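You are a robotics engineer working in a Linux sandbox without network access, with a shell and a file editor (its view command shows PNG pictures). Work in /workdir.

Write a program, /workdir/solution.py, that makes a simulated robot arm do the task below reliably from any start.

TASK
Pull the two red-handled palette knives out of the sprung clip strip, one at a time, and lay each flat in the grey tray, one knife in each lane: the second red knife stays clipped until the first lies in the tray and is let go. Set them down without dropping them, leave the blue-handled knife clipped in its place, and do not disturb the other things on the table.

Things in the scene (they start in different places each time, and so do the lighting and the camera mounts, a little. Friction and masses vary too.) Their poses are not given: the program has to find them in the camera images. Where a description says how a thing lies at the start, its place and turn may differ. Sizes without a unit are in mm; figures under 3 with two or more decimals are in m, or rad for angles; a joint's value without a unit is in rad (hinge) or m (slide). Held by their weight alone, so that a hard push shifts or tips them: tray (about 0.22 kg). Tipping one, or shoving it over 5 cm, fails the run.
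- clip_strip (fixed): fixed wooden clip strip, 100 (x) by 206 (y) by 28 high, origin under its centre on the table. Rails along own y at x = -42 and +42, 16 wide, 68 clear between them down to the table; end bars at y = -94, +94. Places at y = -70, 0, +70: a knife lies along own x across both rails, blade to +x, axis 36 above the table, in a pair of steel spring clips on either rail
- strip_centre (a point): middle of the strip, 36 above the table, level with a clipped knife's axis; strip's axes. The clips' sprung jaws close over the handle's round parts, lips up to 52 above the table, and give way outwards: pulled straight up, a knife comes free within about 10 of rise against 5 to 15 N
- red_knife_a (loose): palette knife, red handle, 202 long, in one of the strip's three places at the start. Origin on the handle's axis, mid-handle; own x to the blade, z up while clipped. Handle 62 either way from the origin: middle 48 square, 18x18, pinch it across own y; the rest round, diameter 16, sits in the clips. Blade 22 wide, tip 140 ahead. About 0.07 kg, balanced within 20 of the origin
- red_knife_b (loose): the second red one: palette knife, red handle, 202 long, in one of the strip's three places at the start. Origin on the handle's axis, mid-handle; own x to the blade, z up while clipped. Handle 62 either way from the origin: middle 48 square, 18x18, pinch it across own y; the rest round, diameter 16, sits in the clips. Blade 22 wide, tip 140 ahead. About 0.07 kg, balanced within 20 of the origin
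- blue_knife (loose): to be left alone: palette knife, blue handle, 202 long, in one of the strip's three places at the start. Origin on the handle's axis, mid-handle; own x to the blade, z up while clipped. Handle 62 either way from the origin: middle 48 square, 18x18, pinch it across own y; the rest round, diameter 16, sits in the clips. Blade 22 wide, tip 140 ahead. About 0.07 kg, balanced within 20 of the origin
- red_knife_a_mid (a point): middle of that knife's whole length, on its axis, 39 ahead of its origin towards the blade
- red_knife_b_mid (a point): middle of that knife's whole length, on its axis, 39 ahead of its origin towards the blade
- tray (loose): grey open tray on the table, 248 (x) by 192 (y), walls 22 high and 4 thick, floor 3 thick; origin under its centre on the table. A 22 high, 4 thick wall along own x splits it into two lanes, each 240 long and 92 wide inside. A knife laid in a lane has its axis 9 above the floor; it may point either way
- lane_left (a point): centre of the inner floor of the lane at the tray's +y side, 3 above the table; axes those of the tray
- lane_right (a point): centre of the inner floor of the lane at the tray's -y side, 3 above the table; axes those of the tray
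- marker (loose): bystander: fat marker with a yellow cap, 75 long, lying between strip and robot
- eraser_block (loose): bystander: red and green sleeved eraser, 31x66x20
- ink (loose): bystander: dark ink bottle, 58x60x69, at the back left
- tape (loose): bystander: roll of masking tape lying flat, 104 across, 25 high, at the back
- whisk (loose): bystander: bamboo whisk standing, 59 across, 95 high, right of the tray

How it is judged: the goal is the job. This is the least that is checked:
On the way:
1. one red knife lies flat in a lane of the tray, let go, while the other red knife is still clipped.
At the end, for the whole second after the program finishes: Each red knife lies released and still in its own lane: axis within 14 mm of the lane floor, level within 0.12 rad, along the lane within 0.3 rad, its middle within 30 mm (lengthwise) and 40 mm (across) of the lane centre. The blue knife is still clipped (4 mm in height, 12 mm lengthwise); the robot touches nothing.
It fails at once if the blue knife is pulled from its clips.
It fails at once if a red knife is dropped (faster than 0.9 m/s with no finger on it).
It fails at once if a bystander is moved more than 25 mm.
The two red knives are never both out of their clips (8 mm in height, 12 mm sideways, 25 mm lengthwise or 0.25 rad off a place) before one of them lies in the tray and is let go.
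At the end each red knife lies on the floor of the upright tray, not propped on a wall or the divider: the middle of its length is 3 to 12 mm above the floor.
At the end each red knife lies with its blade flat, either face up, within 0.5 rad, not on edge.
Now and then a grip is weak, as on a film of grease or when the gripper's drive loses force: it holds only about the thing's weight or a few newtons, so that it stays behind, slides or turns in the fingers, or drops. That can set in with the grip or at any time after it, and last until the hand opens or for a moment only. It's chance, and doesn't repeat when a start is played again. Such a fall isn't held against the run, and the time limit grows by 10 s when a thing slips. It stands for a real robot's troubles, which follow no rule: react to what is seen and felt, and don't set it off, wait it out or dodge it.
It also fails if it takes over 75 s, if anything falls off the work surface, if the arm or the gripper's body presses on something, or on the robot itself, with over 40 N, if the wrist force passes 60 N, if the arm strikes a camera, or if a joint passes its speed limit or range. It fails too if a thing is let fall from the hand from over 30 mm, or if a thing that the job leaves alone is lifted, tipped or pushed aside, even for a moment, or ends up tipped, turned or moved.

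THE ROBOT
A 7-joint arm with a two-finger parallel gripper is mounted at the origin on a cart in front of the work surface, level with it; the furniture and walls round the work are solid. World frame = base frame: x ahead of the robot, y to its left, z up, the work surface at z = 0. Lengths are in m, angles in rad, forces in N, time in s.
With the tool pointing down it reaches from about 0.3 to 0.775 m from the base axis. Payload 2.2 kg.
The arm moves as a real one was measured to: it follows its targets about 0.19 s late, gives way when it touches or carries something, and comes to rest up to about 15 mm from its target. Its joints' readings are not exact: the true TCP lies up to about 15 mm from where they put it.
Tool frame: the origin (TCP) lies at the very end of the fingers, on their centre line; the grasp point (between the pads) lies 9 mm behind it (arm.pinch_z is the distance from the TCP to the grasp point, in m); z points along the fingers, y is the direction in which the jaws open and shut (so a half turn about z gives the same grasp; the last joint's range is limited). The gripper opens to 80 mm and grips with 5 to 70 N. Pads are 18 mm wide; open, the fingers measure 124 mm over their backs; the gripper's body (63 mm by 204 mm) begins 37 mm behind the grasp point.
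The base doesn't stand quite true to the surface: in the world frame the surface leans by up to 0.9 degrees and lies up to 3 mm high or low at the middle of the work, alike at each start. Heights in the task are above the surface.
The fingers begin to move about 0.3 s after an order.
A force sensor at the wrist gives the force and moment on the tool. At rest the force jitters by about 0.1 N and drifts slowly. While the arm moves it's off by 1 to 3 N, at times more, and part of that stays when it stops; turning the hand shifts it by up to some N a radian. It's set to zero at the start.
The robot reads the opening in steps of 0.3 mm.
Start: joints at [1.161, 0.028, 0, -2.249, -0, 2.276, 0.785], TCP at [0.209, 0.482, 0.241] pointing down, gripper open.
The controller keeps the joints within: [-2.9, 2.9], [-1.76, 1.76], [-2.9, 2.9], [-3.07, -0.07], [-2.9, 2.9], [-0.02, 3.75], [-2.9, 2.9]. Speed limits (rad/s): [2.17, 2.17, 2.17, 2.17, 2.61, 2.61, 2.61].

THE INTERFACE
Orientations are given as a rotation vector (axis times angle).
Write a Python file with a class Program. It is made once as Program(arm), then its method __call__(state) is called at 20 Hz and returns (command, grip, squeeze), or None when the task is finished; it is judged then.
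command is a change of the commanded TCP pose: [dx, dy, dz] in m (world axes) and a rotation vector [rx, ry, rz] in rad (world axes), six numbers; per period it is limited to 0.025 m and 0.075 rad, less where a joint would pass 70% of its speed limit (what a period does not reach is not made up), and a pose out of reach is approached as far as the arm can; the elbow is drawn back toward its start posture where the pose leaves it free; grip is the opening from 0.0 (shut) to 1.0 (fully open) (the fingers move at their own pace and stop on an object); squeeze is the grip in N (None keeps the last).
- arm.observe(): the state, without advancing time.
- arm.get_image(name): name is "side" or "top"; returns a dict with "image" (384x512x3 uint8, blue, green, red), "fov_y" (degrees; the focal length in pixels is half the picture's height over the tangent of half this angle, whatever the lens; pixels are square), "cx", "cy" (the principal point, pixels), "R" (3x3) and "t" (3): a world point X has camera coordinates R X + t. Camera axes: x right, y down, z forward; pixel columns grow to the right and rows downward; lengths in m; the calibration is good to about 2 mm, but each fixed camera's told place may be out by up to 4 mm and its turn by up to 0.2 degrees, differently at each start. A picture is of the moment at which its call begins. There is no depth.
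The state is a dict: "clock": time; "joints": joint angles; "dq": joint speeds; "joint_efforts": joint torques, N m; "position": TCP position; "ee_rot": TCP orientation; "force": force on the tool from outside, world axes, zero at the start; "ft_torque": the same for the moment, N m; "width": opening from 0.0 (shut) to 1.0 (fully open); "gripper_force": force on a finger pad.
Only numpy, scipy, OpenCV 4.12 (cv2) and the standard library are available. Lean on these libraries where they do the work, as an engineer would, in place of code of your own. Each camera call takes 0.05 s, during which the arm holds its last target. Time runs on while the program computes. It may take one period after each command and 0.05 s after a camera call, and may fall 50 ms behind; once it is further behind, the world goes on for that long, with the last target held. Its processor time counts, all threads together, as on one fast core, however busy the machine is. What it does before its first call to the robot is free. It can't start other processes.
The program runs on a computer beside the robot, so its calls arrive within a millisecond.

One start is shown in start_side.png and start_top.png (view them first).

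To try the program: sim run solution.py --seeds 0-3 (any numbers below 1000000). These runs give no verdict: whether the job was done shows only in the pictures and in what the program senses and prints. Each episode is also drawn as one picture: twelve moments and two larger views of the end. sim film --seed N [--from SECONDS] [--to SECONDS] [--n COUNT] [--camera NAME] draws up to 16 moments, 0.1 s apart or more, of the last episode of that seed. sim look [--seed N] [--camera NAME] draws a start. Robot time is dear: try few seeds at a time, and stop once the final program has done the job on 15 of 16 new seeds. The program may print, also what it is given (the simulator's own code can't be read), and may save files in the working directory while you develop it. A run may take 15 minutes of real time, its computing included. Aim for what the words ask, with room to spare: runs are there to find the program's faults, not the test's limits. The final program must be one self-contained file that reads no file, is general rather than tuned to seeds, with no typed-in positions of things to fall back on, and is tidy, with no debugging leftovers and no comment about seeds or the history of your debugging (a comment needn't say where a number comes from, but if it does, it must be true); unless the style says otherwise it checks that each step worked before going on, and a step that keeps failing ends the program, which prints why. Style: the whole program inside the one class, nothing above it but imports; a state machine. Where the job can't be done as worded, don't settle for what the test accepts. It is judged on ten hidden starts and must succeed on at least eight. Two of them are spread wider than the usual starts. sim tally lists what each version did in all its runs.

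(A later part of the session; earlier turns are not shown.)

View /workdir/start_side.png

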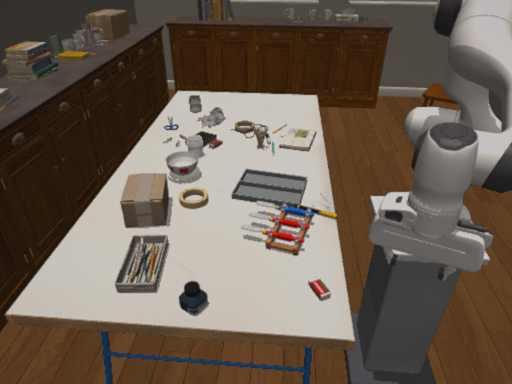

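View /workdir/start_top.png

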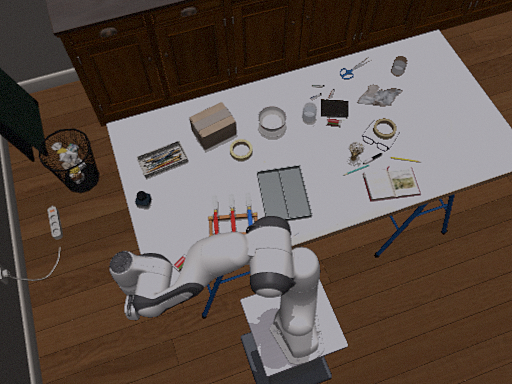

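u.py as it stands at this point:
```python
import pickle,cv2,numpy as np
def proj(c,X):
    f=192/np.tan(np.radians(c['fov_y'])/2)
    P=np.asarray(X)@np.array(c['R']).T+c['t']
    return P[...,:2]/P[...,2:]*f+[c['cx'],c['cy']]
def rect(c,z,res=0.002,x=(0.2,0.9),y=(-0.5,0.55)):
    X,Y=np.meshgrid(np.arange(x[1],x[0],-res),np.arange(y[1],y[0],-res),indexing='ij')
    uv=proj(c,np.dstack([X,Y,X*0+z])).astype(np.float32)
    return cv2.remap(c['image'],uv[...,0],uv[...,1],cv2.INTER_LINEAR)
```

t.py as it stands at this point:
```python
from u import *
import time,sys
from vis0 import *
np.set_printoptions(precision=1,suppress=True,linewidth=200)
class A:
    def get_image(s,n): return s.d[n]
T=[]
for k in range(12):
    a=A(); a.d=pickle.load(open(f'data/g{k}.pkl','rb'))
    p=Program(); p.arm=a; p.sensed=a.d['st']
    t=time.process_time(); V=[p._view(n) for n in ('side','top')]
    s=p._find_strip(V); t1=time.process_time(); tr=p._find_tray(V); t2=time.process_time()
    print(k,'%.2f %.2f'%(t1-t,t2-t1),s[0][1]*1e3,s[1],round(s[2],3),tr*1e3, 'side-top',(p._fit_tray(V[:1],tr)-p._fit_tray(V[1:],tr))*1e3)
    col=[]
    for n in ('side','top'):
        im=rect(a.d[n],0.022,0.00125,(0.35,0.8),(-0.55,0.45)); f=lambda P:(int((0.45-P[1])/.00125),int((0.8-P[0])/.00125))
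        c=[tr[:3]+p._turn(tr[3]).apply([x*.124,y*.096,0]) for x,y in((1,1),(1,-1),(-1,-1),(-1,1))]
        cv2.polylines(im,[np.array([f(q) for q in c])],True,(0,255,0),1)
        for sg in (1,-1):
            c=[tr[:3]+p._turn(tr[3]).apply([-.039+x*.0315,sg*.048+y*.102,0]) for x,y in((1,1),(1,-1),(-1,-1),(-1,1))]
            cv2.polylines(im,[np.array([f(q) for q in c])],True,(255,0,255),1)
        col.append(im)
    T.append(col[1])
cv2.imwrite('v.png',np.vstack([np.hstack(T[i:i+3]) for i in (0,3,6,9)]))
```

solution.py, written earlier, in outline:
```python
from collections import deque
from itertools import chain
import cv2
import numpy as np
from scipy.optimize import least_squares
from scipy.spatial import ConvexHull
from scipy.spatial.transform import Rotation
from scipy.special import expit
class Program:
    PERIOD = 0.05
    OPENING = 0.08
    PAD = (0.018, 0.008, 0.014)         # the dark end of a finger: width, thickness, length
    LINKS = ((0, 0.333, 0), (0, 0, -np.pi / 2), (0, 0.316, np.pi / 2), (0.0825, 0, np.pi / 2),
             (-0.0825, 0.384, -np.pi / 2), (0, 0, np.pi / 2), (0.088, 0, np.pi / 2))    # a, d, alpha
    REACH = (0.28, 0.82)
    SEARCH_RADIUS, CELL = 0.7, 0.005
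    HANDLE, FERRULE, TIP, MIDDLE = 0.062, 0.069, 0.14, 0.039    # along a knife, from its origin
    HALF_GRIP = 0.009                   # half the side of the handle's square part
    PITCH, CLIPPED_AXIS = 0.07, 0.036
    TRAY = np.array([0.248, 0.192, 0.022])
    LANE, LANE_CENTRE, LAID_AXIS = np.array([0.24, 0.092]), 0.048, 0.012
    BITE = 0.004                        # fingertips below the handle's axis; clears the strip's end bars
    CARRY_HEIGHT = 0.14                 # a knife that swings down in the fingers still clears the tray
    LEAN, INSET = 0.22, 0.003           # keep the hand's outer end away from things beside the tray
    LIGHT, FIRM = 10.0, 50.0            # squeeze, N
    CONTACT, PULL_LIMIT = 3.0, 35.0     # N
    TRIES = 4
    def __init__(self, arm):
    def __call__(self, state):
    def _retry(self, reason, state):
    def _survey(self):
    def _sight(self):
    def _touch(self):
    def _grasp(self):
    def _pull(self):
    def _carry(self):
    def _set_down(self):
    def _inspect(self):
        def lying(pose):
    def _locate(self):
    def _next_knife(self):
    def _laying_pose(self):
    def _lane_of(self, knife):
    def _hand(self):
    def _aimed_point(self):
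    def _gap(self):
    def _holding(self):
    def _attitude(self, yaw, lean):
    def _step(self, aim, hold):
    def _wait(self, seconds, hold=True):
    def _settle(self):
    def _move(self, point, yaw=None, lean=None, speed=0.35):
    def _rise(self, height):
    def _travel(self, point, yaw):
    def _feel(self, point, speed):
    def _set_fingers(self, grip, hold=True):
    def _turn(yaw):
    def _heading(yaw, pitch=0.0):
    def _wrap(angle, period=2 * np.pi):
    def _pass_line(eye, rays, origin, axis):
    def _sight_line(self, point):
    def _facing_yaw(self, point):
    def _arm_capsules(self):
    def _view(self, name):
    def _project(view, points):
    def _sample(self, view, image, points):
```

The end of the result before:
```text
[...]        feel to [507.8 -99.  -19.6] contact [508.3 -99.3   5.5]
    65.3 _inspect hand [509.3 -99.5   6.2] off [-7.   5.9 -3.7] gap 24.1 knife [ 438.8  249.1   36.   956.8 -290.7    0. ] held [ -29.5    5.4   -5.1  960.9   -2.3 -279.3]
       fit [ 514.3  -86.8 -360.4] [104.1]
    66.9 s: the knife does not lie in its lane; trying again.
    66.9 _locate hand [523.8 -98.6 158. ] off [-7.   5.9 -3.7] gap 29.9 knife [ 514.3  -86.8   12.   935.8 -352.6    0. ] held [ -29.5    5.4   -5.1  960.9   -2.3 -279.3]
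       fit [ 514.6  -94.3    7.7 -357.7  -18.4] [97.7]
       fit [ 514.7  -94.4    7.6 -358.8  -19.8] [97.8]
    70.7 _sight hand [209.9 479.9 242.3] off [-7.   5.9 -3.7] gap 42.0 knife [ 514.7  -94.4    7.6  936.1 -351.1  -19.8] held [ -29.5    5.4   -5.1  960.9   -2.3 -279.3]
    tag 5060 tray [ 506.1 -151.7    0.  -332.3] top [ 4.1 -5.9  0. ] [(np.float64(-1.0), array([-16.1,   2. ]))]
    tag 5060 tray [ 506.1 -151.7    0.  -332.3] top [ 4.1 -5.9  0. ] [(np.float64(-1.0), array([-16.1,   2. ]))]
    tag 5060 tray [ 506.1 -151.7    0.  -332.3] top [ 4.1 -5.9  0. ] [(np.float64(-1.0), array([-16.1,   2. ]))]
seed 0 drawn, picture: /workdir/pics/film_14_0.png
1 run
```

```bash
cd /workdir; cat > rp.py <<'E'
from u import *
import sys,importlib,solution
from solution import *
np.set_printoptions(precision=1,suppress=True,linewidth=200)
class A:
    def get_image(s,n): return s.shot
def load(tag):
    return pickle.load(open(f'data/r{tag}.pkl','rb'))
def mk(v):
    name,state,st,off,held,shot=v
    a=A(); a.shot=shot; p=Program(a); p.sensed=st; p.offset=off; p.held=held
    V=p._view(name); p.eye=V['eye']; return p,V
def crop(p,V,shot,c,h=45,z=5,mask=True):
    u,v=proj(shot,c); u0,v0=int(u)-h,int(v)-h
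    im=shot['image'].copy()
    if mask:
        r,cc,_=p._patch(V,c+np.array([[-.1,0,0],[.1,0,0]]),60); m=np.ones(im.shape[:2],bool); m[r,cc]=False
        im[m]=(im[m]*0.8+np.array([0,40,0])).astype(np.uint8)
    a=cv2.resize(im[v0:v0+2*h,u0:u0+2*h],None,fx=z,fy=z,interpolation=cv2.INTER_CUBIC)
    return a,lambda P:tuple(((proj(shot,P)-[u0,v0]+.5)*z).astype(int).tolist())
E
cat > t.py <<'E'
from rp import *
log,views=load('5060')
T=[]
for v in views:
    if v[1] in('_carry','_sight','_inspect') :
        p,V=mk(v); c=p._hand()[0]
        if v[1]=='_inspect': c=c*[1,1,0]
        a,f=crop(p,V,v[5],c,mask=v[1]!='_sight'); cv2.circle(a,f(c),2,(0,255,255),-1); T.append(a)
cv2.imwrite('v.png',np.vstack([np.hstack(T[:4]),np.hstack(T[4:8])]))
p,V=mk(views[0]); t=p._find_tray(V); print(t*1e3); print(p._fit_tray(V,t)*1e3, p._table_level(V))
g=p._tray_map(V); print(p._search(0.011,lambda grid:p._box_contrast(p._sample(V,g,grid),.248,.192,.03)))
for n,st,aim,off,g,sq in log[90:560:2]:
    print(n,'%.2f'%st['clock'],(aim[:3]+off)*1e3,(st['position']-aim[:3])*1e3,st['force'],'%.1f %.1f'%(st['width']*80,st['gripper_force']),'%.3f'%np.abs(st['dq']).max())
E
python3 t.py
```

View /workdir/v.png

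```text
[ 502.8 -157.8    0.  -280.1]
[ 502.8 -157.8    0.  -279.8] 187.59961
(np.float32(0.7806956), array([ 0.5, -0.2,  0. ]), np.float64(-0.3141592653589793))
_touch 5.06 [419.3 209.9  68.2] [-5.  16.5  6. ] [-0.9  0.4 -0.4] 0.5 0.0 0.057
_touch 5.16 [419.7 208.7  67.7] [-3.  13.9  6. ] [-1.5  0.2 -0.5] 0.5 0.0 0.135
_touch 5.26 [419.7 208.7  67.7] [0.3 7.1 4.3] [-0.3 -0.5  0.2] 0.5 0.0 0.155
_touch 5.36 [419.7 208.7  67.7] [2.6 1.5 2.4] [-0.4 -0.2  0.1] 0.5 0.0 0.099
_touch 5.46 [419.7 208.7  67.7] [ 3.2 -0.5  1.3] [-0.6 -0.6 -0.1] 0.5 0.0 0.042
_touch 5.56 [419.7 208.7  67.7] [2.9 0.1 0.8] [-0.4 -0.1  0.2] 0.5 0.0 0.030
_touch 5.66 [419.7 208.7  67.7] [2.3 1.3 0.7] [-0.3  0.2 -0.1] 0.5 0.0 0.025
_touch 5.76 [419.7 208.7  67.7] [1.8 2.2 0.6] [-0.4 -0.  -0. ] 0.5 0.0 0.022
_touch 5.86 [419.7 208.7  67.7] [1.3 2.2 0.3] [-0.4  0.3 -0. ] 0.5 0.0 0.026
_touch 5.96 [419.7 208.7  67.7] [ 0.9  1.7 -0.1] [-0.5  0.2 -0.2] 0.5 0.0 0.021
_touch 6.06 [419.7 207.7  66.8] [0.7 2.  0.4] [-0.4  0.2 -0.1] 0.5 0.0 0.023
_touch 6.16 [419.6 205.5  65. ] [0.7 3.4 1.9] [-0.5  0.3 -0.1] 0.5 0.0 0.022
_touch 6.26 [419.5 203.4  63.2] [0.6 4.5 3.3] [-0.6  0.2 -0.1] 0.5 0.0 0.038
_touch 6.36 [419.4 201.3  61.4] [0.4 4.9 4.3] [-0.4  0.2 -0.1] 0.5 0.0 0.050
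_touch 6.46 [419.3 199.1  59.5] [0.2 4.7 4.8] [-0.6  0.1 -0.1] 0.5 0.0 0.060
_touch 6.56 [419.2 197.   57.7] [-0.1  4.5  4.9] [-1.  -0.3 -0.2] 0.5 0.0 0.065
_touch 6.66 [419.1 194.9  55.9] [-0.2  4.3  4.8] [-0.3  0.3  0.2] 0.5 0.0 0.065
_touch 6.76 [419.  192.8  54.1] [-0.3  4.3  4.4] [-0.7  0.2  0.1] 0.5 0.0 0.065
_touch 6.86 [418.9 190.6  52.3] [-0.3  4.3  4.1] [-0.7  0.2  0. ] 0.5 0.0 0.063
_touch 6.96 [418.8 188.5  50.5] [-0.1  4.2  3.8] [-0.8  0.1  0. ] 0.5 0.0 0.065
_touch 7.06 [418.7 186.4  48.6] [0.  4.2 3.5] [-0.7  0.1  0. ] 0.5 0.0 0.065
_touch 7.16 [418.6 184.3  46.8] [0.2 4.1 3.4] [-0.5  0.6  0.5] 0.5 0.0 0.064
_touch 7.26 [418.5 182.1  45. ] [0.4 4.1 3.3] [-0.6  0.3 -0.2] 0.5 0.0 0.061
_touch 7.36 [418.4 180.   43.2] [0.4 4.1 3.4] [-0.3 -0.  -0.1] 0.5 0.0 0.058
_touch 7.46 [418.3 177.9  41.4] [0.5 4.2 3.4] [-0.6  0.2  0. ] 0.5 0.0 0.058
_touch 7.56 [418.2 175.7  39.5] [0.4 4.2 3.5] [-0.2  0.3 -0. ] 0.5 0.0 0.057
_touch 7.66 [418.1 174.7  43.8] [ 1.   4.8 -1. ] [-1.2  1.7  3. ] 0.5 1.5 0.041
_touch 7.76 [418.3 177.2  50.5] [ 1.1  4.7 -5.6] [-1.7  2.2  4.5] 0.5 2.4 0.030
_touch 7.86 [418.3 177.2  60.7] [  1.2   4.7 -15.7] [-1.3  2.   2.8] 0.5 1.4 0.009
_touch 7.96 [418.3 177.2  68.8] [  1.6   4.2 -23.4] [-0.7  0.3 -0.5] 0.5 0.0 0.034
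_grasp 8.06 [418.3 177.3  70. ] [  3.6   3.2 -22. ] [-0.4  0.3 -0.8] 0.5 0.0 0.105
_grasp 8.16 [418.3 177.3  70. ] [  5.7   2.9 -16.6] [-0.7 -0.1 -0.1] 0.5 0.0 0.149
_grasp 8.26 [418.3 177.4  69.9] [  6.5   2.7 -11.6] [-0.1 -0.1  0.3] 0.5 0.0 0.119
_grasp 8.36 [418.3 177.5  69.9] [ 6.3  2.4 -8.8] [-0.6 -0.5  0.3] 0.5 0.0 0.098
_grasp 8.46 [418.3 177.7  69.8] [ 5.8  2.  -8. ] [-0.6  0.2  0.2] 6.5 0.0 0.304
_grasp 8.56 [418.3 177.9  69.7] [ 5.4  1.2 -8.1] [-0.5  0.2  0.1] 16.1 0.0 0.471
_grasp 8.66 [418.3 178.1  69.6] [ 5.6 -0.3 -8.1] [-0.5 -0.6 -0.5] 25.9 0.0 0.614
_grasp 8.76 [418.3 178.4  69.5] [ 6.  -1.7 -8. ] [ 0.5  0.3 -0.1] 36.0 0.0 0.759
_grasp 8.86 [418.3 178.7  69.4] [ 6.2 -2.6 -7.8] [-0.4  0.  -0.6] 42.7 0.0 0.891
_grasp 8.96 [418.3 179.   69.3] [ 6.2 -3.  -7.6] [-0.2 -0.5 -0.1] 43.7 0.0 0.996
_grasp 9.06 [418.4 179.4  69.1] [ 6.  -3.1 -7.3] [-0.5 -0.2  0. ] 44.0 0.0 1.053
_grasp 9.16 [418.4 179.7  69. ] [ 5.7 -3.1 -7.1] [0.5 0.2 0.1] 44.0 0.0 1.105
_grasp 9.26 [418.4 180.   68.9] [ 5.3 -3.2 -6.8] [ 0.4 -0.1  0.2] 44.0 0.0 1.140
_grasp 9.36 [418.4 180.3  68.7] [ 5.  -3.3 -6.5] [ 0.7  0.3 -0.1] 44.0 0.0 1.163
_grasp 9.46 [418.4 180.7  68.6] [ 4.7 -3.4 -6.2] [ 0.6 -0.6  0.3] 44.0 0.0 1.164
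_grasp 9.56 [418.4 181.   68.5] [ 4.3 -3.5 -5.9] [ 1.  -0.4 -0.1] 44.0 0.0 1.137
_grasp 9.66 [418.4 181.2  68.4] [ 3.9 -3.6 -5.6] [ 1.2 -1.2  0.2] 44.0 0.0 1.095
_grasp 9.76 [418.5 181.5  68.3] [ 3.5 -3.6 -5.4] [ 1.1 -0.8  0. ] 44.0 0.0 1.033
_grasp 9.86 [418.5 181.7  68.2] [ 3.2 -3.6 -5.2] [ 0.5 -0.9 -0.1] 44.0 0.0 0.952
_grasp 9.96 [418.5 181.8  68.1] [ 2.8 -3.6 -5. ] [ 0.7 -1.1 -0.3] 44.0 0.0 0.856
_grasp 10.06 [418.5 182.   68.1] [ 2.5 -3.5 -4.9] [ 1.3 -0.3  0.1] 44.0 0.0 0.742
_grasp 10.16 [418.5 182.1  68. ] [ 2.3 -3.5 -4.8] [ 1.  -0.6 -0.3] 44.0 0.0 0.617
_grasp 10.26 [418.5 182.1  68. ] [ 2.1 -3.4 -4.8] [ 0.6 -1.1 -0.3] 44.0 0.0 0.481
_grasp 10.36 [418.5 182.1  67. ] [ 2.  -3.4 -3.9] [ 1.  -1.6  0. ] 44.0 0.0 0.328
_grasp 10.46 [418.5 182.1  61.5] [ 2.  -3.4  1.7] [ 1.1 -1.2 -0.1] 44.0 0.0 0.174
_grasp 10.56 [418.5 182.1  58. ] [ 1.9 -3.5  5.1] [ 1.  -1.1  0.3] 44.0 0.0 0.070
_grasp 10.66 [418.5 182.1  58. ] [ 1.1 -3.4  3.7] [ 1.6 -1.7  0.3] 44.0 0.0 0.058
_grasp 10.76 [418.5 182.1  58. ] [-0.6 -3.4  1. ] [ 0.6 -1.6  0.2] 44.0 0.0 0.076
_grasp 10.86 [418.5 182.1  58. ] [-1.9 -3.6 -1.1] [ 0.8 -1.3 -0. ] 44.0 0.0 0.070
_grasp 10.96 [418.5 182.1  58. ] [-2.5 -3.6 -2. ] [ 1.1 -1.2 -0.3] 44.0 0.0 0.079
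_grasp 11.06 [418.5 182.1  58. ] [-2.6 -3.4 -2.2] [ 1.2 -1.5 -0.1] 44.0 0.0 0.083
_grasp 11.16 [418.5 182.1  58. ] [-2.3 -2.8 -2. ] [ 0.5 -1.2 -0.3] 44.0 0.0 0.084
_grasp 11.26 [418.5 182.1  58. ] [-1.6 -1.9 -1.7] [ 0.6 -1.7 -0.1] 44.0 0.0 0.075
_grasp 11.36 [418.5 182.1  58. ] [-0.8 -1.  -1.3] [ 0.6 -1.3 -0.2] 44.0 0.0 0.075
_grasp 11.46 [418.5 182.1  58. ] [-0.1 -0.3 -0.9] [ 1.2 -1.5 -0.2] 44.0 0.0 0.068
_grasp 11.56 [418.5 182.1  58. ] [ 0.4  0.3 -0.7] [ 0.8 -1.4  0. ] 44.0 0.0 0.065
_grasp 11.66 [418.5 182.1  58. ] [ 0.6  0.6 -0.6] [ 1.  -1.4  0.1] 44.0 0.0 0.062
_grasp 11.76 [418.5 182.1  58. ] [ 0.7  0.8 -0.6] [ 0.9 -1.3 -0. ] 44.0 0.0 0.057
_grasp 11.86 [418.5 182.1  58. ] [ 0.6  0.9 -0.7] [ 1.  -1.2  0.1] 44.0 0.0 0.054
_grasp 11.96 [418.5 182.1  58. ] [ 0.5  0.9 -0.8] [ 1.3 -1.4 -0.2] 44.0 0.0 0.048
_grasp 12.06 [418.5 182.1  55.1] [0.4 1.  2. ] [ 1.3 -1.3 -0.2] 44.0 0.0 0.043
_grasp 12.16 [418.5 182.1  52.2] [0.4 1.  4.8] [ 1.1 -1.2 -0.2] 44.0 0.0 0.044
_grasp 12.26 [418.5 182.1  49.3] [0.2 1.  7.5] [ 1.2 -1.1 -0. ] 44.0 0.0 0.052
_grasp 12.36 [418.5 182.1  46.4] [-0.3  0.7  9.3] [ 1.2 -1.1 -0.1] 44.0 0.0 0.054
_grasp 12.46 [418.5 182.1  43.6] [-1.4  0.1 10.1] [ 0.7 -1.   0.1] 44.0 0.0 0.057
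_grasp 12.56 [418.5 182.1  40.7] [-2.7 -0.7 10. ] [ 1.  -0.9  0. ] 44.0 0.0 0.079
_grasp 12.66 [418.5 182.1  37.8] [-3.2 -1.2  9.5] [ 1.2 -1.3  0.3] 44.0 0.0 0.102
_grasp 12.76 [418.5 182.1  34.9] [-2.8 -1.2  8.8] [ 0.9 -1.2  0.3] 44.0 0.0 0.120
_grasp 12.86 [418.5 182.1  32. ] [-2.1 -1.1  7.8] [ 0.9 -1.4 -0.1] 44.0 0.0 0.127
_grasp 12.96 [418.5 182.1  32. ] [-1.4 -0.9  3.9] [ 1.2 -1.6  0.3] 44.0 0.0 0.128
_grasp 13.06 [418.5 182.1  32. ] [-0.7 -0.6  0.2] [ 1.1 -1.4 -0.1] 44.0 0.0 0.102
_grasp 13.16 [418.5 182.1  32. ] [-0.2 -0.4 -2.2] [ 1.1 -1.4 -0.1] 44.0 0.0 0.061
_grasp 13.26 [418.5 182.1  32. ] [ 0.4 -0.1 -3.3] [ 1.  -1.4 -0.2] 44.0 0.0 0.029
_grasp 13.36 [418.5 182.1  32. ] [ 0.8  0.  -3.4] [ 0.8 -1.3 -0.1] 44.0 0.0 0.030
_grasp 13.46 [418.5 182.1  32. ] [ 1.1  0.2 -3.3] [ 0.7 -1.3 -0. ] 44.0 0.0 0.027
_grasp 13.56 [418.5 182.1  32. ] [ 1.3  0.2 -3.2] [ 0.6 -1.5  0.1] 44.0 0.0 0.026
_grasp 13.66 [418.5 182.1  32. ] [ 1.4  0.3 -3.2] [ 0.9 -1.5  0. ] 44.0 0.0 0.027
_grasp 13.76 [418.5 182.1  32. ] [ 1.5  0.4 -3.2] [ 0.8 -1.4 -0. ] 44.0 0.0 0.027
_grasp 13.86 [418.5 182.1  32. ] [ 1.6  0.5 -3.2] [ 0.6 -1.5 -0. ] 44.0 0.0 0.025
_grasp 13.96 [418.5 182.1  32. ] [ 1.7  0.5 -3.1] [ 0.5 -1.4  0.3] 44.0 0.0 0.025
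_grasp 14.06 [418.5 182.1  32. ] [ 1.7  0.6 -3.1] [ 0.7 -1.2  0. ] 44.0 0.0 0.024
_grasp 14.16 [418.5 182.1  32. ] [ 1.8  0.6 -3.1] [ 0.9 -1.4 -0. ] 44.0 0.0 0.022
_grasp 14.26 [418.5 182.1  32. ] [ 1.8  0.6 -3.1] [ 0.7 -1.4 -0.1] 44.0 0.0 0.020
_grasp 14.36 [418.5 182.1  32. ] [ 1.9  0.7 -3.1] [ 0.7 -1.4 -0.2] 44.0 0.0 0.020
_grasp 14.46 [418.5 182.1  32. ] [ 2.1  0.8 -2.7] [ 0.9 -1.5 -0.1] 44.0 0.0 0.020
_grasp 14.56 [418.5 182.1  32. ] [ 2.5  1.  -2. ] [ 0.8 -1.6  0.1] 44.0 0.0 0.019
_grasp 14.66 [418.5 182.1  32. ] [ 2.9  1.2 -1.3] [ 0.7 -1.4 -0.2] 44.0 0.0 0.018
_grasp 14.76 [418.5 182.1  32. ] [ 3.1  1.3 -0.9] [ 0.9 -1.4 -0.2] 44.0 0.0 0.019
_grasp 14.86 [418.5 182.1  32. ] [ 3.2  1.3 -0.8] [ 0.9 -1.4 -0.2] 41.7 0.0 0.018
_grasp 14.96 [418.5 182.1  32. ] [ 3.2  1.3 -0.8] [ 0.9 -1.2 -0.2] 33.2 0.0 0.015
_grasp 15.06 [418.5 182.1  32. ] [ 3.2  1.3 -0.8] [ 0.9 -1.1 -0.3] 23.4 0.0 0.015
_grasp 15.16 [418.5 182.1  32. ] [ 2.5 -0.6 -1.1] [ 0.5 -2.1 -1.9] 17.9 10.0 0.044
_grasp 15.26 [418.5 182.   32. ] [ 2.4 -0.8 -1.2] [ 1.1 -2.2 -0.9] 17.9 10.0 0.019
_grasp 15.36 [418.4 181.8  32. ] [ 2.5 -0.5 -1.2] [ 1.  -2.4 -0.5] 17.6 50.0 0.008
_grasp 15.46 [418.3 181.6  32. ] [ 2.5 -0.3 -1.2] [ 0.9 -2.2  0.3] 17.6 50.0 0.012
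_grasp 15.56 [418.3 181.4  32. ] [ 2.6 -0.1 -1.2] [ 0.5 -2.5  0.2] 17.6 50.0 0.014
_grasp 15.66 [418.2 181.1  32. ] [ 2.7  0.1 -1.2] [ 0.6 -2.2 -0.1] 17.6 50.0 0.016
_pull 15.76 [418.2 181.1  32.1] [ 2.7  0.2 -1.3] [ 0.6 -2.2  0.4] 17.6 50.0 0.017
_pull 15.86 [418.2 181.1  33.1] [ 2.7  0.2 -2.3] [ 0.4 -2.2  0.1] 17.6 50.0 0.015
_pull 15.96 [418.2 181.1  35.1] [ 2.7  0.2 -4.3] [ 0.5 -2.1 -0.5] 17.6 50.0 0.014
_pull 16.06 [418.2 181.1  37.9] [ 2.7  0.2 -7. ] [ 0.9 -2.1 -1.6] 17.6 50.0 0.015
_pull 16.16 [418.2 181.1  41.3] [  2.7   0.1 -10.4] [ 1.1 -1.6 -3.6] 17.6 50.0 0.016
_pull 16.26 [418.2 181.1  45. ] [  2.7   0.2 -14. ] [ 1.2 -1.6 -4.9] 17.6 50.0 0.018
_pull 16.36 [418.2 181.1  49. ] [  2.6   0.4 -17.3] [ 1.1 -2.4 -6.2] 17.6 50.0 0.029
_pull 16.46 [418.2 181.1  52.7] [  2.2   0.3 -20.4] [ 1.4 -1.5 -8.4] 17.6 50.0 0.035
_pull 16.56 [418.2 181.1  56.1] [  2.1   0.6 -22.5] [ 0.8 -1.6 -8.1] 17.6 50.0 0.054
_pull 16.66 [418.2 181.1  58.9] [  2.4   0.8 -22.6] [ 0.3 -1.9 -5.2] 17.6 50.0 0.108
_pull 16.76 [418.2 181.1  60.9] [  3.5   1.  -19. ] [-0.4 -4.   0.4] 17.6 50.0 0.200
_pull 16.86 [418.2 181.1  61.9] [  5.4   0.5 -12.2] [ 1.4 -1.8 -0.3] 17.6 50.0 0.200
_pull 16.96 [418.2 181.1  63.1] [ 7.   1.8 -6.9] [ 1.  -1.7 -0.4] 17.6 50.0 0.131
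_pull 17.06 [418.2 181.1  71.8] [  7.2   2.9 -12.1] [ 1.2 -1.2 -0. ] 17.6 50.0 0.064
_pull 17.16 [418.2 181.1  87.2] [  6.6   3.2 -25.8] [ 0.7 -1.1 -0.7] 17.6 50.0 0.081
_pull 17.26 [418.2 181.1 105.7] [  6.1   3.3 -40.8] [ 0.9 -1.5 -1.7] 17.6 50.0 0.221
_pull 17.36 [418.2 181.1 123.2] [  5.9   3.7 -49.2] [ 0.6 -1.8 -2. ] 17.6 50.0 0.379
_pull 17.46 [418.2 181.1 135.5] [  6.3   4.3 -46.4] [ 0.9 -1.3 -1.9] 17.6 50.0 0.484
_pull 17.56 [418.2 181.1 140. ] [  6.9   5.  -32.1] [ 0.7 -0.6 -1.8] 17.6 50.0 0.504
_carry 17.66 [418.5 177.9 140. ] [  7.1   8.6 -14.4] [ 0.5 -0.6  0.3] 17.6 50.0 0.400
_carry 17.76 [419.4 168.5 140. ] [ 6.6 18.  -2.4] [ 0.7 -0.9  0.3] 17.6 50.0 0.220
_carry 17.86 [420.9 153.1 140. ] [ 4.9 31.4  2.1] [ 1.1 -0.2 -0.3] 17.6 50.0 0.078
_carry 17.96 [423.  132.4 140. ] [ 2.1 46.1  1.4] [ 0.5  0.2 -0. ] 17.6 50.0 0.169
_carry 18.06 [425.5 106.9 140. ] [-0.1 59.2 -0.9] [ 0.4 -0.  -1. ] 17.6 50.0 0.425
_carry 18.16 [428.4  77.6 140. ] [-0.7 69.  -2.6] [ 0.5 -0.5 -1.5] 17.6 50.0 0.629
_carry 18.26 [431.6  45.5 140. ] [-0.4 75.6 -3.2] [ 0.8 -0.8 -1. ] 17.6 50.0 0.795
_carry 18.36 [434.9  11.7 140. ] [-0.1 79.4 -2.9] [ 1.1 -0.8  0.5] 17.6 50.0 0.919
_carry 18.46 [438.3 -22.7 140. ] [-0.1 80.8 -2.2] [ 0.8 -1.1 -0.8] 17.6 50.0 1.004
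_carry 18.56 [441.7 -56.6 140. ] [-0.8 79.8 -1.5] [-0.1 -1.   0.5] 17.6 50.0 1.052
_carry 18.66 [444.8 -88.7 140. ] [-3.7 76.6 -1.2] [ 1.5 -1.2 -1.7] 17.6 50.0 1.058
_carry 18.76 [ 447.7 -117.9  140. ] [-6.8 71.4  0.5] [ 1.  -1.4 -0.1] 17.6 50.0 1.024
_carry 18.86 [ 450.2 -143.4  140. ] [-8.5 64.1  3.5] [ 1.  -0.3 -0.8] 17.6 50.0 0.971
_carry 18.96 [ 452.3 -164.1  140. ] [-9.3 55.1  5.8] [ 1.1 -1.1 -0.4] 17.6 50.0 0.895
_carry 19.06 [ 453.8 -179.5  140. ] [-9.2 44.5  7. ] [ 0.6 -2.  -0.3] 17.6 50.0 0.769
_carry 19.16 [ 454.7 -188.9  140. ] [-8.2 32.2  7.2] [ 0.2 -1.8 -0.1] 17.6 50.0 0.604
_carry 19.26 [ 455.1 -192.1  140. ] [-6.7 18.4  6.8] [ 0.3 -1.7 -0.8] 17.6 50.0 0.431
_carry 19.36 [ 455.1 -192.1  140. ] [-5.3  6.3  5.8] [ 0.5 -2.3 -1.7] 17.6 50.0 0.250
_carry 19.46 [ 455.1 -192.1  140. ] [-4.1  0.1  4.8] [ 0.8 -1.6 -0.6] 17.6 50.0 0.121
_carry 19.56 [ 455.1 -192.1  140. ] [-3.  -0.8  3.8] [ 1.4 -1.2 -0.5] 17.6 50.0 0.108
_carry 19.66 [ 455.1 -192.1  140. ] [-2.1  0.7  3.1] [ 0.8 -0.4 -0.5] 17.6 50.0 0.111
_carry 19.76 [ 455.1 -192.1  140. ] [-1.5  2.3  2.7] [ 1.  -0.7 -0.7] 17.6 50.0 0.106
_carry 19.86 [ 455.1 -192.1  140. ] [-0.9  3.   2.2] [ 0.9 -0.9 -0.5] 17.6 50.0 0.097
_carry 19.96 [ 455.1 -192.1  140. ] [-0.4  2.7  1.7] [ 0.9 -0.8 -0.3] 17.6 50.0 0.098
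_carry 20.06 [ 455.1 -192.1  140. ] [-0.1  1.9  1.1] [ 1.2 -0.9 -0.7] 17.6 50.0 0.102
_carry 20.16 [ 455.1 -192.1  140. ] [0.2 1.  0.4] [ 1.1 -0.9 -0.6] 17.6 50.0 0.095
_carry 20.26 [ 455.1 -192.1  140. ] [ 0.4  0.4 -0.1] [ 1.1 -0.8 -0.6] 17.6 50.0 0.089
_carry 20.36 [ 455.1 -192.1  140. ] [ 0.7  0.  -0.5] [ 0.8 -0.8 -0.7] 17.6 50.0 0.081
_carry 20.46 [ 455.1 -192.1  140. ] [ 0.8  0.  -0.8] [ 1.1 -1.  -0.8] 17.6 50.0 0.073
_carry 20.56 [ 455.1 -192.1  140. ] [ 1.   0.2 -0.8] [ 1.2 -1.  -0.7] 17.6 50.0 0.068
_carry 20.66 [ 455.1 -192.1  140. ] [ 1.1  0.4 -0.8] [ 1.1 -0.9 -0.9] 17.6 50.0 0.067
_set_down 20.86 [ 453.6 -191.5  135. ] [2.6 0.2 4. ] [ 1.2 -1.1 -0.6] 17.9 10.0 0.039
_set_down 20.96 [ 449.5 -190.   121.5] [ 6.6 -1.4 17.4] [ 1.3 -1.  -0.4] 17.9 10.0 0.024
_set_down 21.06 [ 444. -188.  103.] [11.1 -4.  34.4] [ 1.2 -1.5  0.1] 17.9 10.0 0.457
_set_down 21.16 [ 438.5 -185.9   84.5] [13.8 -7.7 46.3] [ 1.6 -1.7  0.8] 17.9 10.0 1.069
_set_down 21.26 [ 434.5 -184.4   71. ] [12.9 -9.4 45.8] [ 2.1 -1.8  0.3] 17.9 10.0 1.479
_set_down 21.36 [ 433.  -183.8   66. ] [ 7.6 -6.9 31.8] [ 0.7 -1.2 -0.1] 17.9 10.0 1.468
_set_down 21.46 [ 433.  -183.8   66. ] [ 1.8 -2.1 14. ] [ 0.1 -0.7 -2. ] 17.9 10.0 1.033
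_set_down 21.56 [ 433.  -183.8   66. ] [-0.7  1.9  2.3] [ 0.7 -0.5 -2.4] 17.9 10.0 0.462
_set_down 21.66 [ 433.  -183.8   66. ] [-1.7  3.5 -2.4] [ 0.9 -0.5 -1.8] 17.9 10.0 0.164
_set_down 21.76 [ 433.  -183.8   66. ] [-1.8  2.4 -2.5] [ 1.2 -0.7 -0.8] 17.9 10.0 0.120
_set_down 21.86 [ 433.  -183.8   66. ] [-1.4 -0.2 -1.8] [ 1.2 -1.6 -0.5] 17.9 10.0 0.132
_set_down 21.96 [ 433.  -183.8   66. ] [-0.9 -2.4 -1.1] [ 1.1 -1.  -0.8] 17.9 10.0 0.137
_set_down 22.06 [ 433.  -183.8   66. ] [-0.2 -3.4 -0.6] [ 0.9 -1.3 -0.6] 17.9 10.0 0.133
_set_down 22.16 [ 433.  -183.8   66. ] [ 0.7 -3.3 -0.3] [ 0.7 -1.2 -0.9] 17.9 10.0 0.119
_set_down 22.26 [ 433.  -183.8   66. ] [ 1.5 -2.6 -0.1] [ 0.9 -1.2 -0.8] 17.9 10.0 0.100
_set_down 22.36 [ 433.  -183.8   66. ] [ 2.2 -1.8  0. ] [ 0.9 -0.9 -0.7] 17.9 10.0 0.080
_set_down 22.46 [ 433.  -183.8   66. ] [ 2.7 -1.4  0.1] [ 1.1 -0.9 -0.8] 17.9 10.0 0.053
_set_down 22.56 [ 433.  -183.8   66. ] [ 2.9 -1.4  0.2] [ 1.1 -1.4 -0.8] 17.9 10.0 0.035
_set_down 22.66 [ 433.  -183.8   66. ] [ 2.9 -1.3  0.2] [ 1.  -1.3 -0.7] 17.9 10.0 0.027
_set_down 22.76 [ 433.  -183.8   66. ] [ 2.6 -1.1 -0.1] [ 0.7 -1.2 -0.6] 17.9 10.0 0.022
_set_down 22.86 [ 433.  -183.8   63.5] [ 2.1 -0.8  2. ] [ 1.3 -1.  -0.9] 17.9 10.0 0.020
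_set_down 22.96 [ 433.  -183.8   61. ] [ 1.5 -0.4  4. ] [ 0.7 -1.  -0.8] 17.9 10.0 0.031
_set_down 23.06 [ 433.  -183.8   58.5] [0.7 0.2 5.8] [ 0.8 -1.6 -0.5] 17.9 10.0 0.045
_set_down 23.16 [ 433.  -183.8   56.1] [-0.1  0.8  7.5] [ 0.8 -1.2 -0.6] 17.9 10.0 0.049
_set_down 23.26 [ 433.  -183.8   53.6] [-1.   1.5  9.2] [ 0.8 -1.2 -0.6] 17.9 10.0 0.050
_set_down 23.36 [ 433.  -183.8   51.1] [-1.6  1.9 10.5] [ 1.  -1.1 -0.5] 17.9 10.0 0.060
_set_down 23.46 [ 433.  -183.8   48.6] [-2.   1.7 10.8] [ 1.  -1.2 -0.2] 17.9 10.0 0.081
_set_down 23.56 [ 433.  -183.8   46.1] [-2.6  1.4 10.1] [ 1.5 -1.3 -0.5] 17.9 10.0 0.098
_set_down 23.66 [ 433.  -183.8   43.6] [-3.5  1.2  8.6] [ 0.7 -1.6 -0.9] 17.9 10.0 0.109
_set_down 23.76 [ 433.  -183.8   41.1] [-4.5  1.2  7. ] [ 1.  -1.2 -0.7] 17.9 10.0 0.105
_set_down 23.86 [ 433.  -183.8   38.6] [-5.   1.4  5.6] [ 1.  -1.2 -0.9] 17.9 10.0 0.105
_set_down 23.96 [ 433.  -183.8   36.1] [-4.6  1.3  4.9] [ 1.4 -1.  -1. ] 17.9 10.0 0.102
_set_down 24.06 [ 433.  -183.8   33.7] [-3.5  1.   4.7] [ 0.9 -1.2 -1.3] 17.9 10.0 0.097
_set_down 24.16 [ 433.  -183.8   31.2] [-2.1  0.6  4.8] [ 1.  -1.2 -0.4] 17.9 10.0 0.096
_set_down 24.26 [ 433.  -183.8   28.7] [-0.8  0.1  4.9] [ 1.5 -1.4 -0.8] 17.9 10.0 0.091
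_set_down 24.36 [ 433.  -183.8   26.2] [ 0.  -0.3  5. ] [ 0.9 -1.4 -0.7] 17.9 10.0 0.085
_set_down 24.46 [ 433.  -183.8   23.7] [ 0.5 -0.5  5. ] [ 0.7 -1.6 -0.6] 17.9 10.0 0.080
_set_down 24.56 [ 433.  -183.8   21.2] [ 0.7 -0.6  5. ] [ 0.8 -1.1 -0.5] 17.9 10.0 0.078
_set_down 24.66 [ 433.  -183.8   18.7] [ 0.7 -0.6  4.9] [ 0.9 -0.8 -0.6] 17.9 10.0 0.075
_set_down 24.76 [ 433.  -183.8   16.2] [ 0.5 -0.6  4.9] [ 0.4 -1.2 -0.6] 17.9 10.0 0.071
_set_down 24.86 [ 433.  -183.8   13.7] [ 1.3 -0.7  5.7] [ 2.1 -1.4  1.1] 17.9 10.0 0.050
_set_down 24.96 [ 433.  -183.8   11.2] [ 2.4 -1.   7.1] [ 1.6 -1.3  0.3] 17.9 10.0 0.057
_set_down 25.06 [ 433.  -183.8    8.8] [ 2.6 -1.1  7.5] [ 1.8 -1.6 -0.1] 17.9 10.0 0.075
_set_down 25.16 [ 433.  -183.8    6.3] [ 2.  -0.9  6.9] [ 1.5 -1.8 -0.4] 17.9 10.0 0.089
_set_down 25.26 [ 433.  -183.8    3.8] [ 1.5 -0.8  6.2] [ 1.6 -1.8 -0.6] 17.9 10.0 0.090
_set_down 25.36 [ 433.  -183.8    1.3] [ 0.9 -0.7  5.5] [ 1.5 -1.4 -0.6] 17.9 10.0 0.085
_set_down 25.46 [ 433.  -183.8    6.5] [ 1.  -0.8 -0.9] [-0.9 -1.   6.2] 17.9 10.0 0.006
_set_down 25.56 [ 433.  -183.8    6.5] [ 1.1 -0.9 -0.9] [-0.6 -0.8  4.9] 17.9 10.0 0.005
_set_down 25.66 [ 433.  -183.8    6.5] [ 1.1 -0.9 -0.9] [-0.3 -0.6  4.6] 17.9 10.0 0.009
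_set_down 25.76 [ 433.  -183.8    6.5] [ 1.1 -0.9 -0.9] [ 0.2 -0.6  4.2] 17.9 10.0 0.014
_set_down 25.86 [ 433.  -183.8    6.5] [ 1.1 -1.3 -0.8] [-1.1 -2.6  7.1] 23.9 2.8 0.022
_inspect 25.96 [ 433.  -183.8    7. ] [ 1.6 -2.8 -0.7] [-0.9 -2.7  5.7] 29.2 2.3 0.016
_inspect 26.06 [ 433.  -183.8   10.9] [ 1.5 -3.  -4.6] [-1.3 -2.3  6.5] 29.7 2.5 0.011
_inspect 26.16 [ 433.  -183.8   17.6] [  1.5  -3.1 -11.3] [-1.4 -2.1  5.3] 29.9 2.3 0.010
_inspect 26.26 [ 433.  -183.8   25.4] [  1.7  -3.1 -18.8] [ 0.2 -1.8  1.2] 29.9 0.6 0.008
_inspect 26.36 [ 433.  -183.8   32.1] [  2.3  -3.2 -24.7] [ 0.8 -1.7 -0.5] 29.9 0.0 0.042
_inspect 26.46 [ 433.  -183.8   36. ] [  4.6  -3.4 -25.2] [ 0.8 -1.4 -0.4] 29.9 0.0 0.104
_inspect 26.56 [ 433.  -183.8   37.8] [  7.6  -3.8 -21.7] [ 1.2 -1.  -0.3] 29.9 0.0 0.136
_inspect 26.66 [ 433.  -183.8   48.3] [  9.6  -4.3 -26.7] [ 1.  -0.7  0.4] 29.9 0.0 0.122
_inspect 26.76 [ 433.  -183.8   67.4] [ 10.5  -4.6 -41.4] [ 1.  -1.8 -0.8] 29.9 0.0 0.127
_inspect 26.86 [ 433.  -183.8   91.8] [ 11.   -4.  -59.9] [ 0.1 -1.2 -1.1] 29.9 0.0 0.371
_inspect 26.96 [ 433.  -183.8  117.3] [ 12.5  -2.8 -74. ] [ 0.7 -1.1 -0.9] 29.9 0.0 0.646
_inspect 27.06 [ 433.  -183.8  139.6] [ 14.6  -3.4 -77. ] [ 1.4 -1.1 -1. ] 29.9 0.0 0.827
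_inspect 27.16 [ 433.  -183.8  154.7] [ 15.9  -5.8 -66.5] [ 1.  -2.1 -0.2] 29.9 0.0 0.818
_inspect 27.26 [ 433.  -183.8  160. ] [ 15.7  -8.3 -44.7] [ 1.6 -1.6  0. ] 29.9 0.0 0.655
_inspect 27.36 [ 433.  -183.8  160. ] [ 14.7  -9.5 -21.7] [ 0.7 -1.7  1. ] 29.9 0.0 0.486
_inspect 27.46 [ 433.  -183.8  160. ] [13.1 -8.8 -7.7] [ 0.8 -1.7  1.5] 29.9 0.0 0.280
_locate 27.61 [ 433.  -183.8  160. ] [ 8.7 -3.6 -2.5] [ 0.8 -1.1  0.5] 29.9 0.0 0.102
_locate 27.71 [ 433.  -183.8  160. ] [ 6.6 -0.6 -3.2] [ 0.6 -1.   0.3] 29.9 0.0 0.055
_locate 27.81 [ 433.  -183.8  160. ] [ 5.5  0.9 -4.3] [ 1.  -1.1  0.1] 29.9 0.0 0.036
_locate 27.91 [ 433.  -183.8  160. ] [ 5.1  1.2 -4.7] [ 0.9 -1.4 -0.1] 31.9 0.0 0.034
_locate 28.01 [ 433.  -183.8  160. ] [ 5.   1.1 -4.7] [ 0.8 -1.6 -0.1] 39.7 0.0 0.039
_locate 28.11 [ 432.4 -182.2  160.2] [ 5.5 -0.7 -4.9] [ 0.8 -1.3 -0.1] 41.7 0.0 0.036
_locate 28.21 [ 430.8 -177.5  160.8] [ 7.1 -5.5 -5.5] [ 0.9 -1.1 -0. ] 42.0 0.0 0.036
_locate 28.31 [ 428.2 -169.5  161.8] [  9.7 -12.5  -6.7] [ 0.9 -1.7  0. ] 42.0 0.0 0.050
_locate 28.41 [ 424.5 -158.5  163.1] [ 12.8 -20.1  -8.4] [ 1.  -2.   0.2] 42.0 0.0 0.083
_locate 28.51 [ 419.8 -144.6  164.8] [ 16.1 -27.7 -10.2] [ 0.8 -2.2 -0.1] 42.0 0.0 0.142
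_locate 28.61 [ 414.2 -127.8  166.9] [ 19.2 -35.1 -11.7] [ 1.3 -1.8 -0.6] 42.0 0.0 0.201
```

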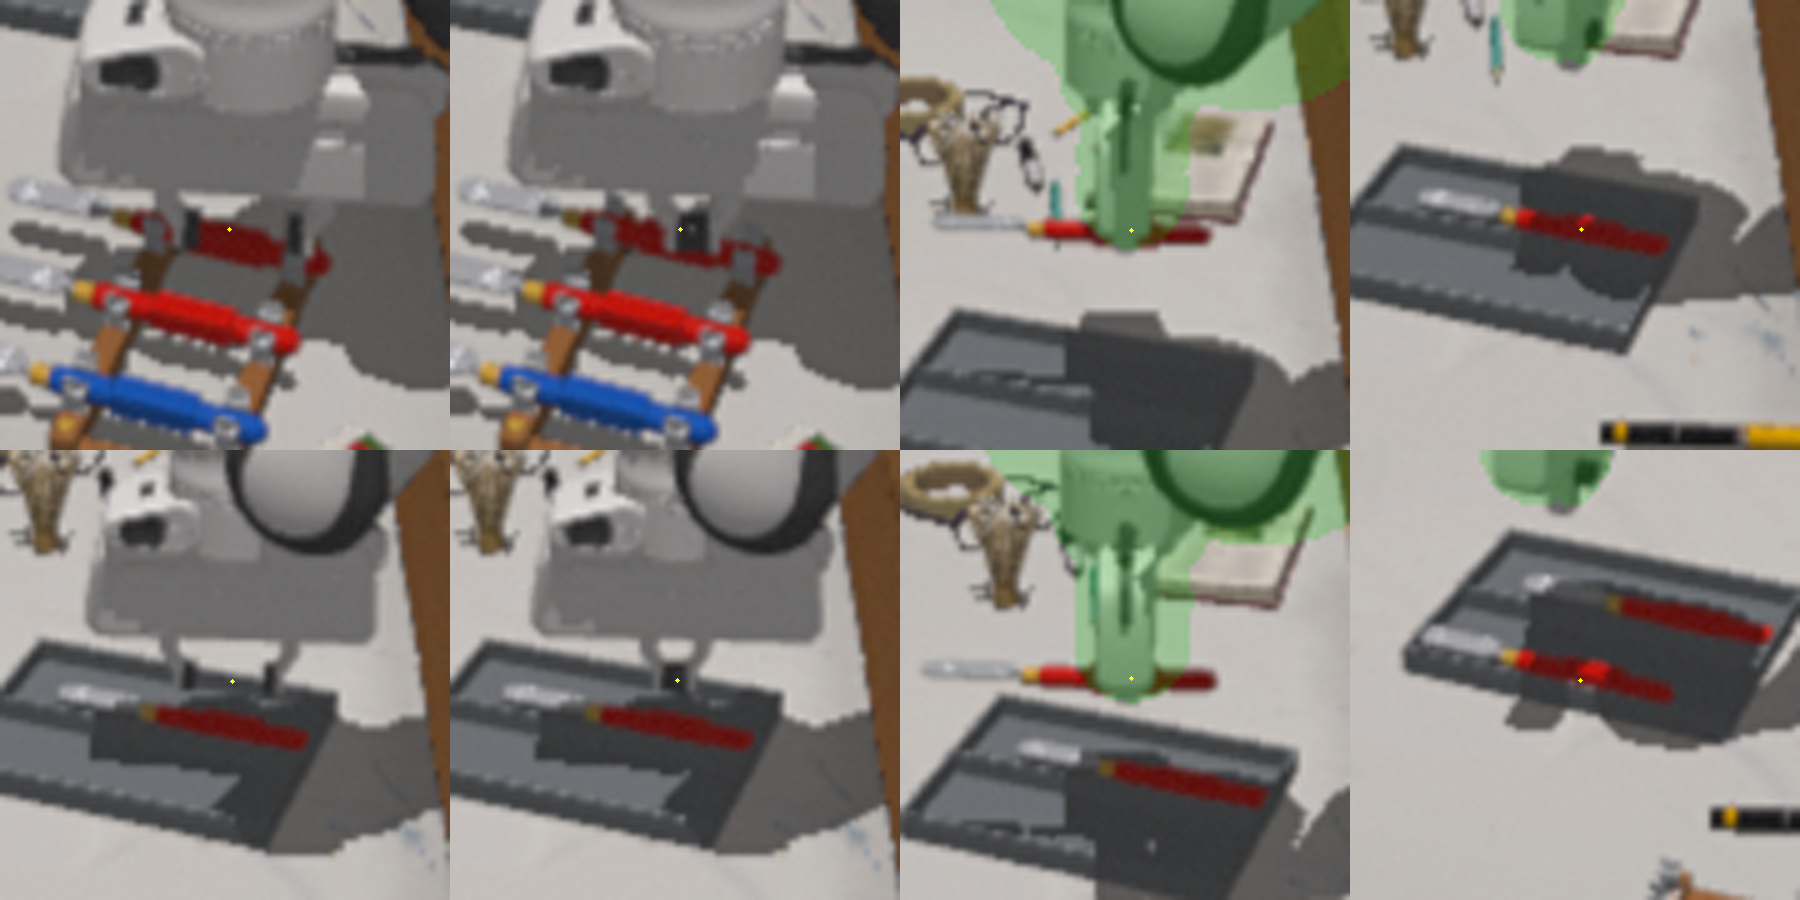

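```bash
cd /workdir; cat > t.py <<'E'
from rp import *
R=[]
for k in range(12):
    d=pickle.load(open(f'data/g{k}.pkl','rb'))
    class B:
        def get_image(s,n): return d[n]
    p=Program(B()); p.sensed=d['st']; g=p._survey()
    try:
        while 1: next(g)
    except StopIteration: pass
    top=p._view('top'); t2=p._fit_tray(top,p.tray); e=p.eye
    slope=(p.tray[1]-e[1])/e[2]; te=top['eye']; s2=(p.tray[1]-te[1])/te[2]
    dz=-(t2[1]-p.tray[1])/(slope-s2)
    print(k,p.knife[0]*1e3,p.tray*1e3,p.top_shift*1e3,(t2-p.tray)*1e3,'dz %.1f'%(dz*1e3))
log,views=load('5060')
for v in views:
    if v[1] in('_survey','_locate') and v[0]=='side':
        p,V=mk(v); print(p._find_tray(V)*1e3)
E
python3 t.py
```

View /workdir/pics/film_14_0.png

```text
0 [504.5 269.3  36. ] [ 554.8 -125.5    0.   -91.1] [ 1.  -4.8  0. ] [ -3.9 -12.2   0.    3.7] dz -9.8
1 [469.7 150.   36. ] [ 621.6 -280.5    0.  -305.9] [0.3 2.1 0. ] [-1.5 -1.4  0.   4.9] dz -1.0
2 [418.5 182.1  36. ] [ 502.8 -157.8    0.  -280. ] [ 4.1 -5.9  0. ] [-3.  -9.4  0.  -8.9] dz -7.3
3 [463.  229.5  36. ] [ 609.6 -336.     0.  -133.3] [-2.8 10.   0. ] [-2.9 -3.7  0.   0.1] dz -2.7
4 [426.9 242.8  36. ] [ 646.6 -254.8    0.    29.4] [-2.2  3.3  0. ] [-5.  -7.   0.  -3.2] dz -5.2
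5 [469.4 237.   36. ] [ 532.  -226.6    0.    68.1] [ 3.4 -0.9  0. ] [-1.9 -5.9  0.   7.4] dz -4.5
6 [605.3   9.1  36. ] [ 604.8 -187.1    0.   124.6] [-9.7 -2.5  0. ] [-4.1 -6.7  0.  -9.7] dz -5.2
7 [458.2 104.7  36. ] [ 504.9 -180.5    0.  -212.7] [5.3 4.8 0. ] [-1.9 -6.3  0.   7.9] dz -4.8
8 [501.4 162.5  36. ] [ 573.1 -227.     0.   245.2] [ 0.1 11.1  0. ] [-5.1 -3.5  0.  -0.7] dz -2.6
9 [598.7  69.7  36. ] [ 597.8 -175.7    0.   206.8] [-1.3 -1.   0. ] [-3.6 -7.   0.  -1.6] dz -5.2
10 [594.8  47.8  36. ] [ 642.2 -202.     0.  -125. ] [ 5.2 -7.7  0. ] [ -4.2 -10.5   0.  -11.3] dz -8.1
11 [404.2 232.9  36. ] [ 545.7 -334.8    0.  -184.5] [-15.5   3.3   0. ] [-4.2 -9.1  0.  11.1] dz -6.3
[ 502.8 -157.8    0.  -280.1]
[ 501.6 -154.9    0.  -306. ]
[ 502.8 -153.4    0.  -315.9]
[ 185.2  443.4    0.  1185.7]
```

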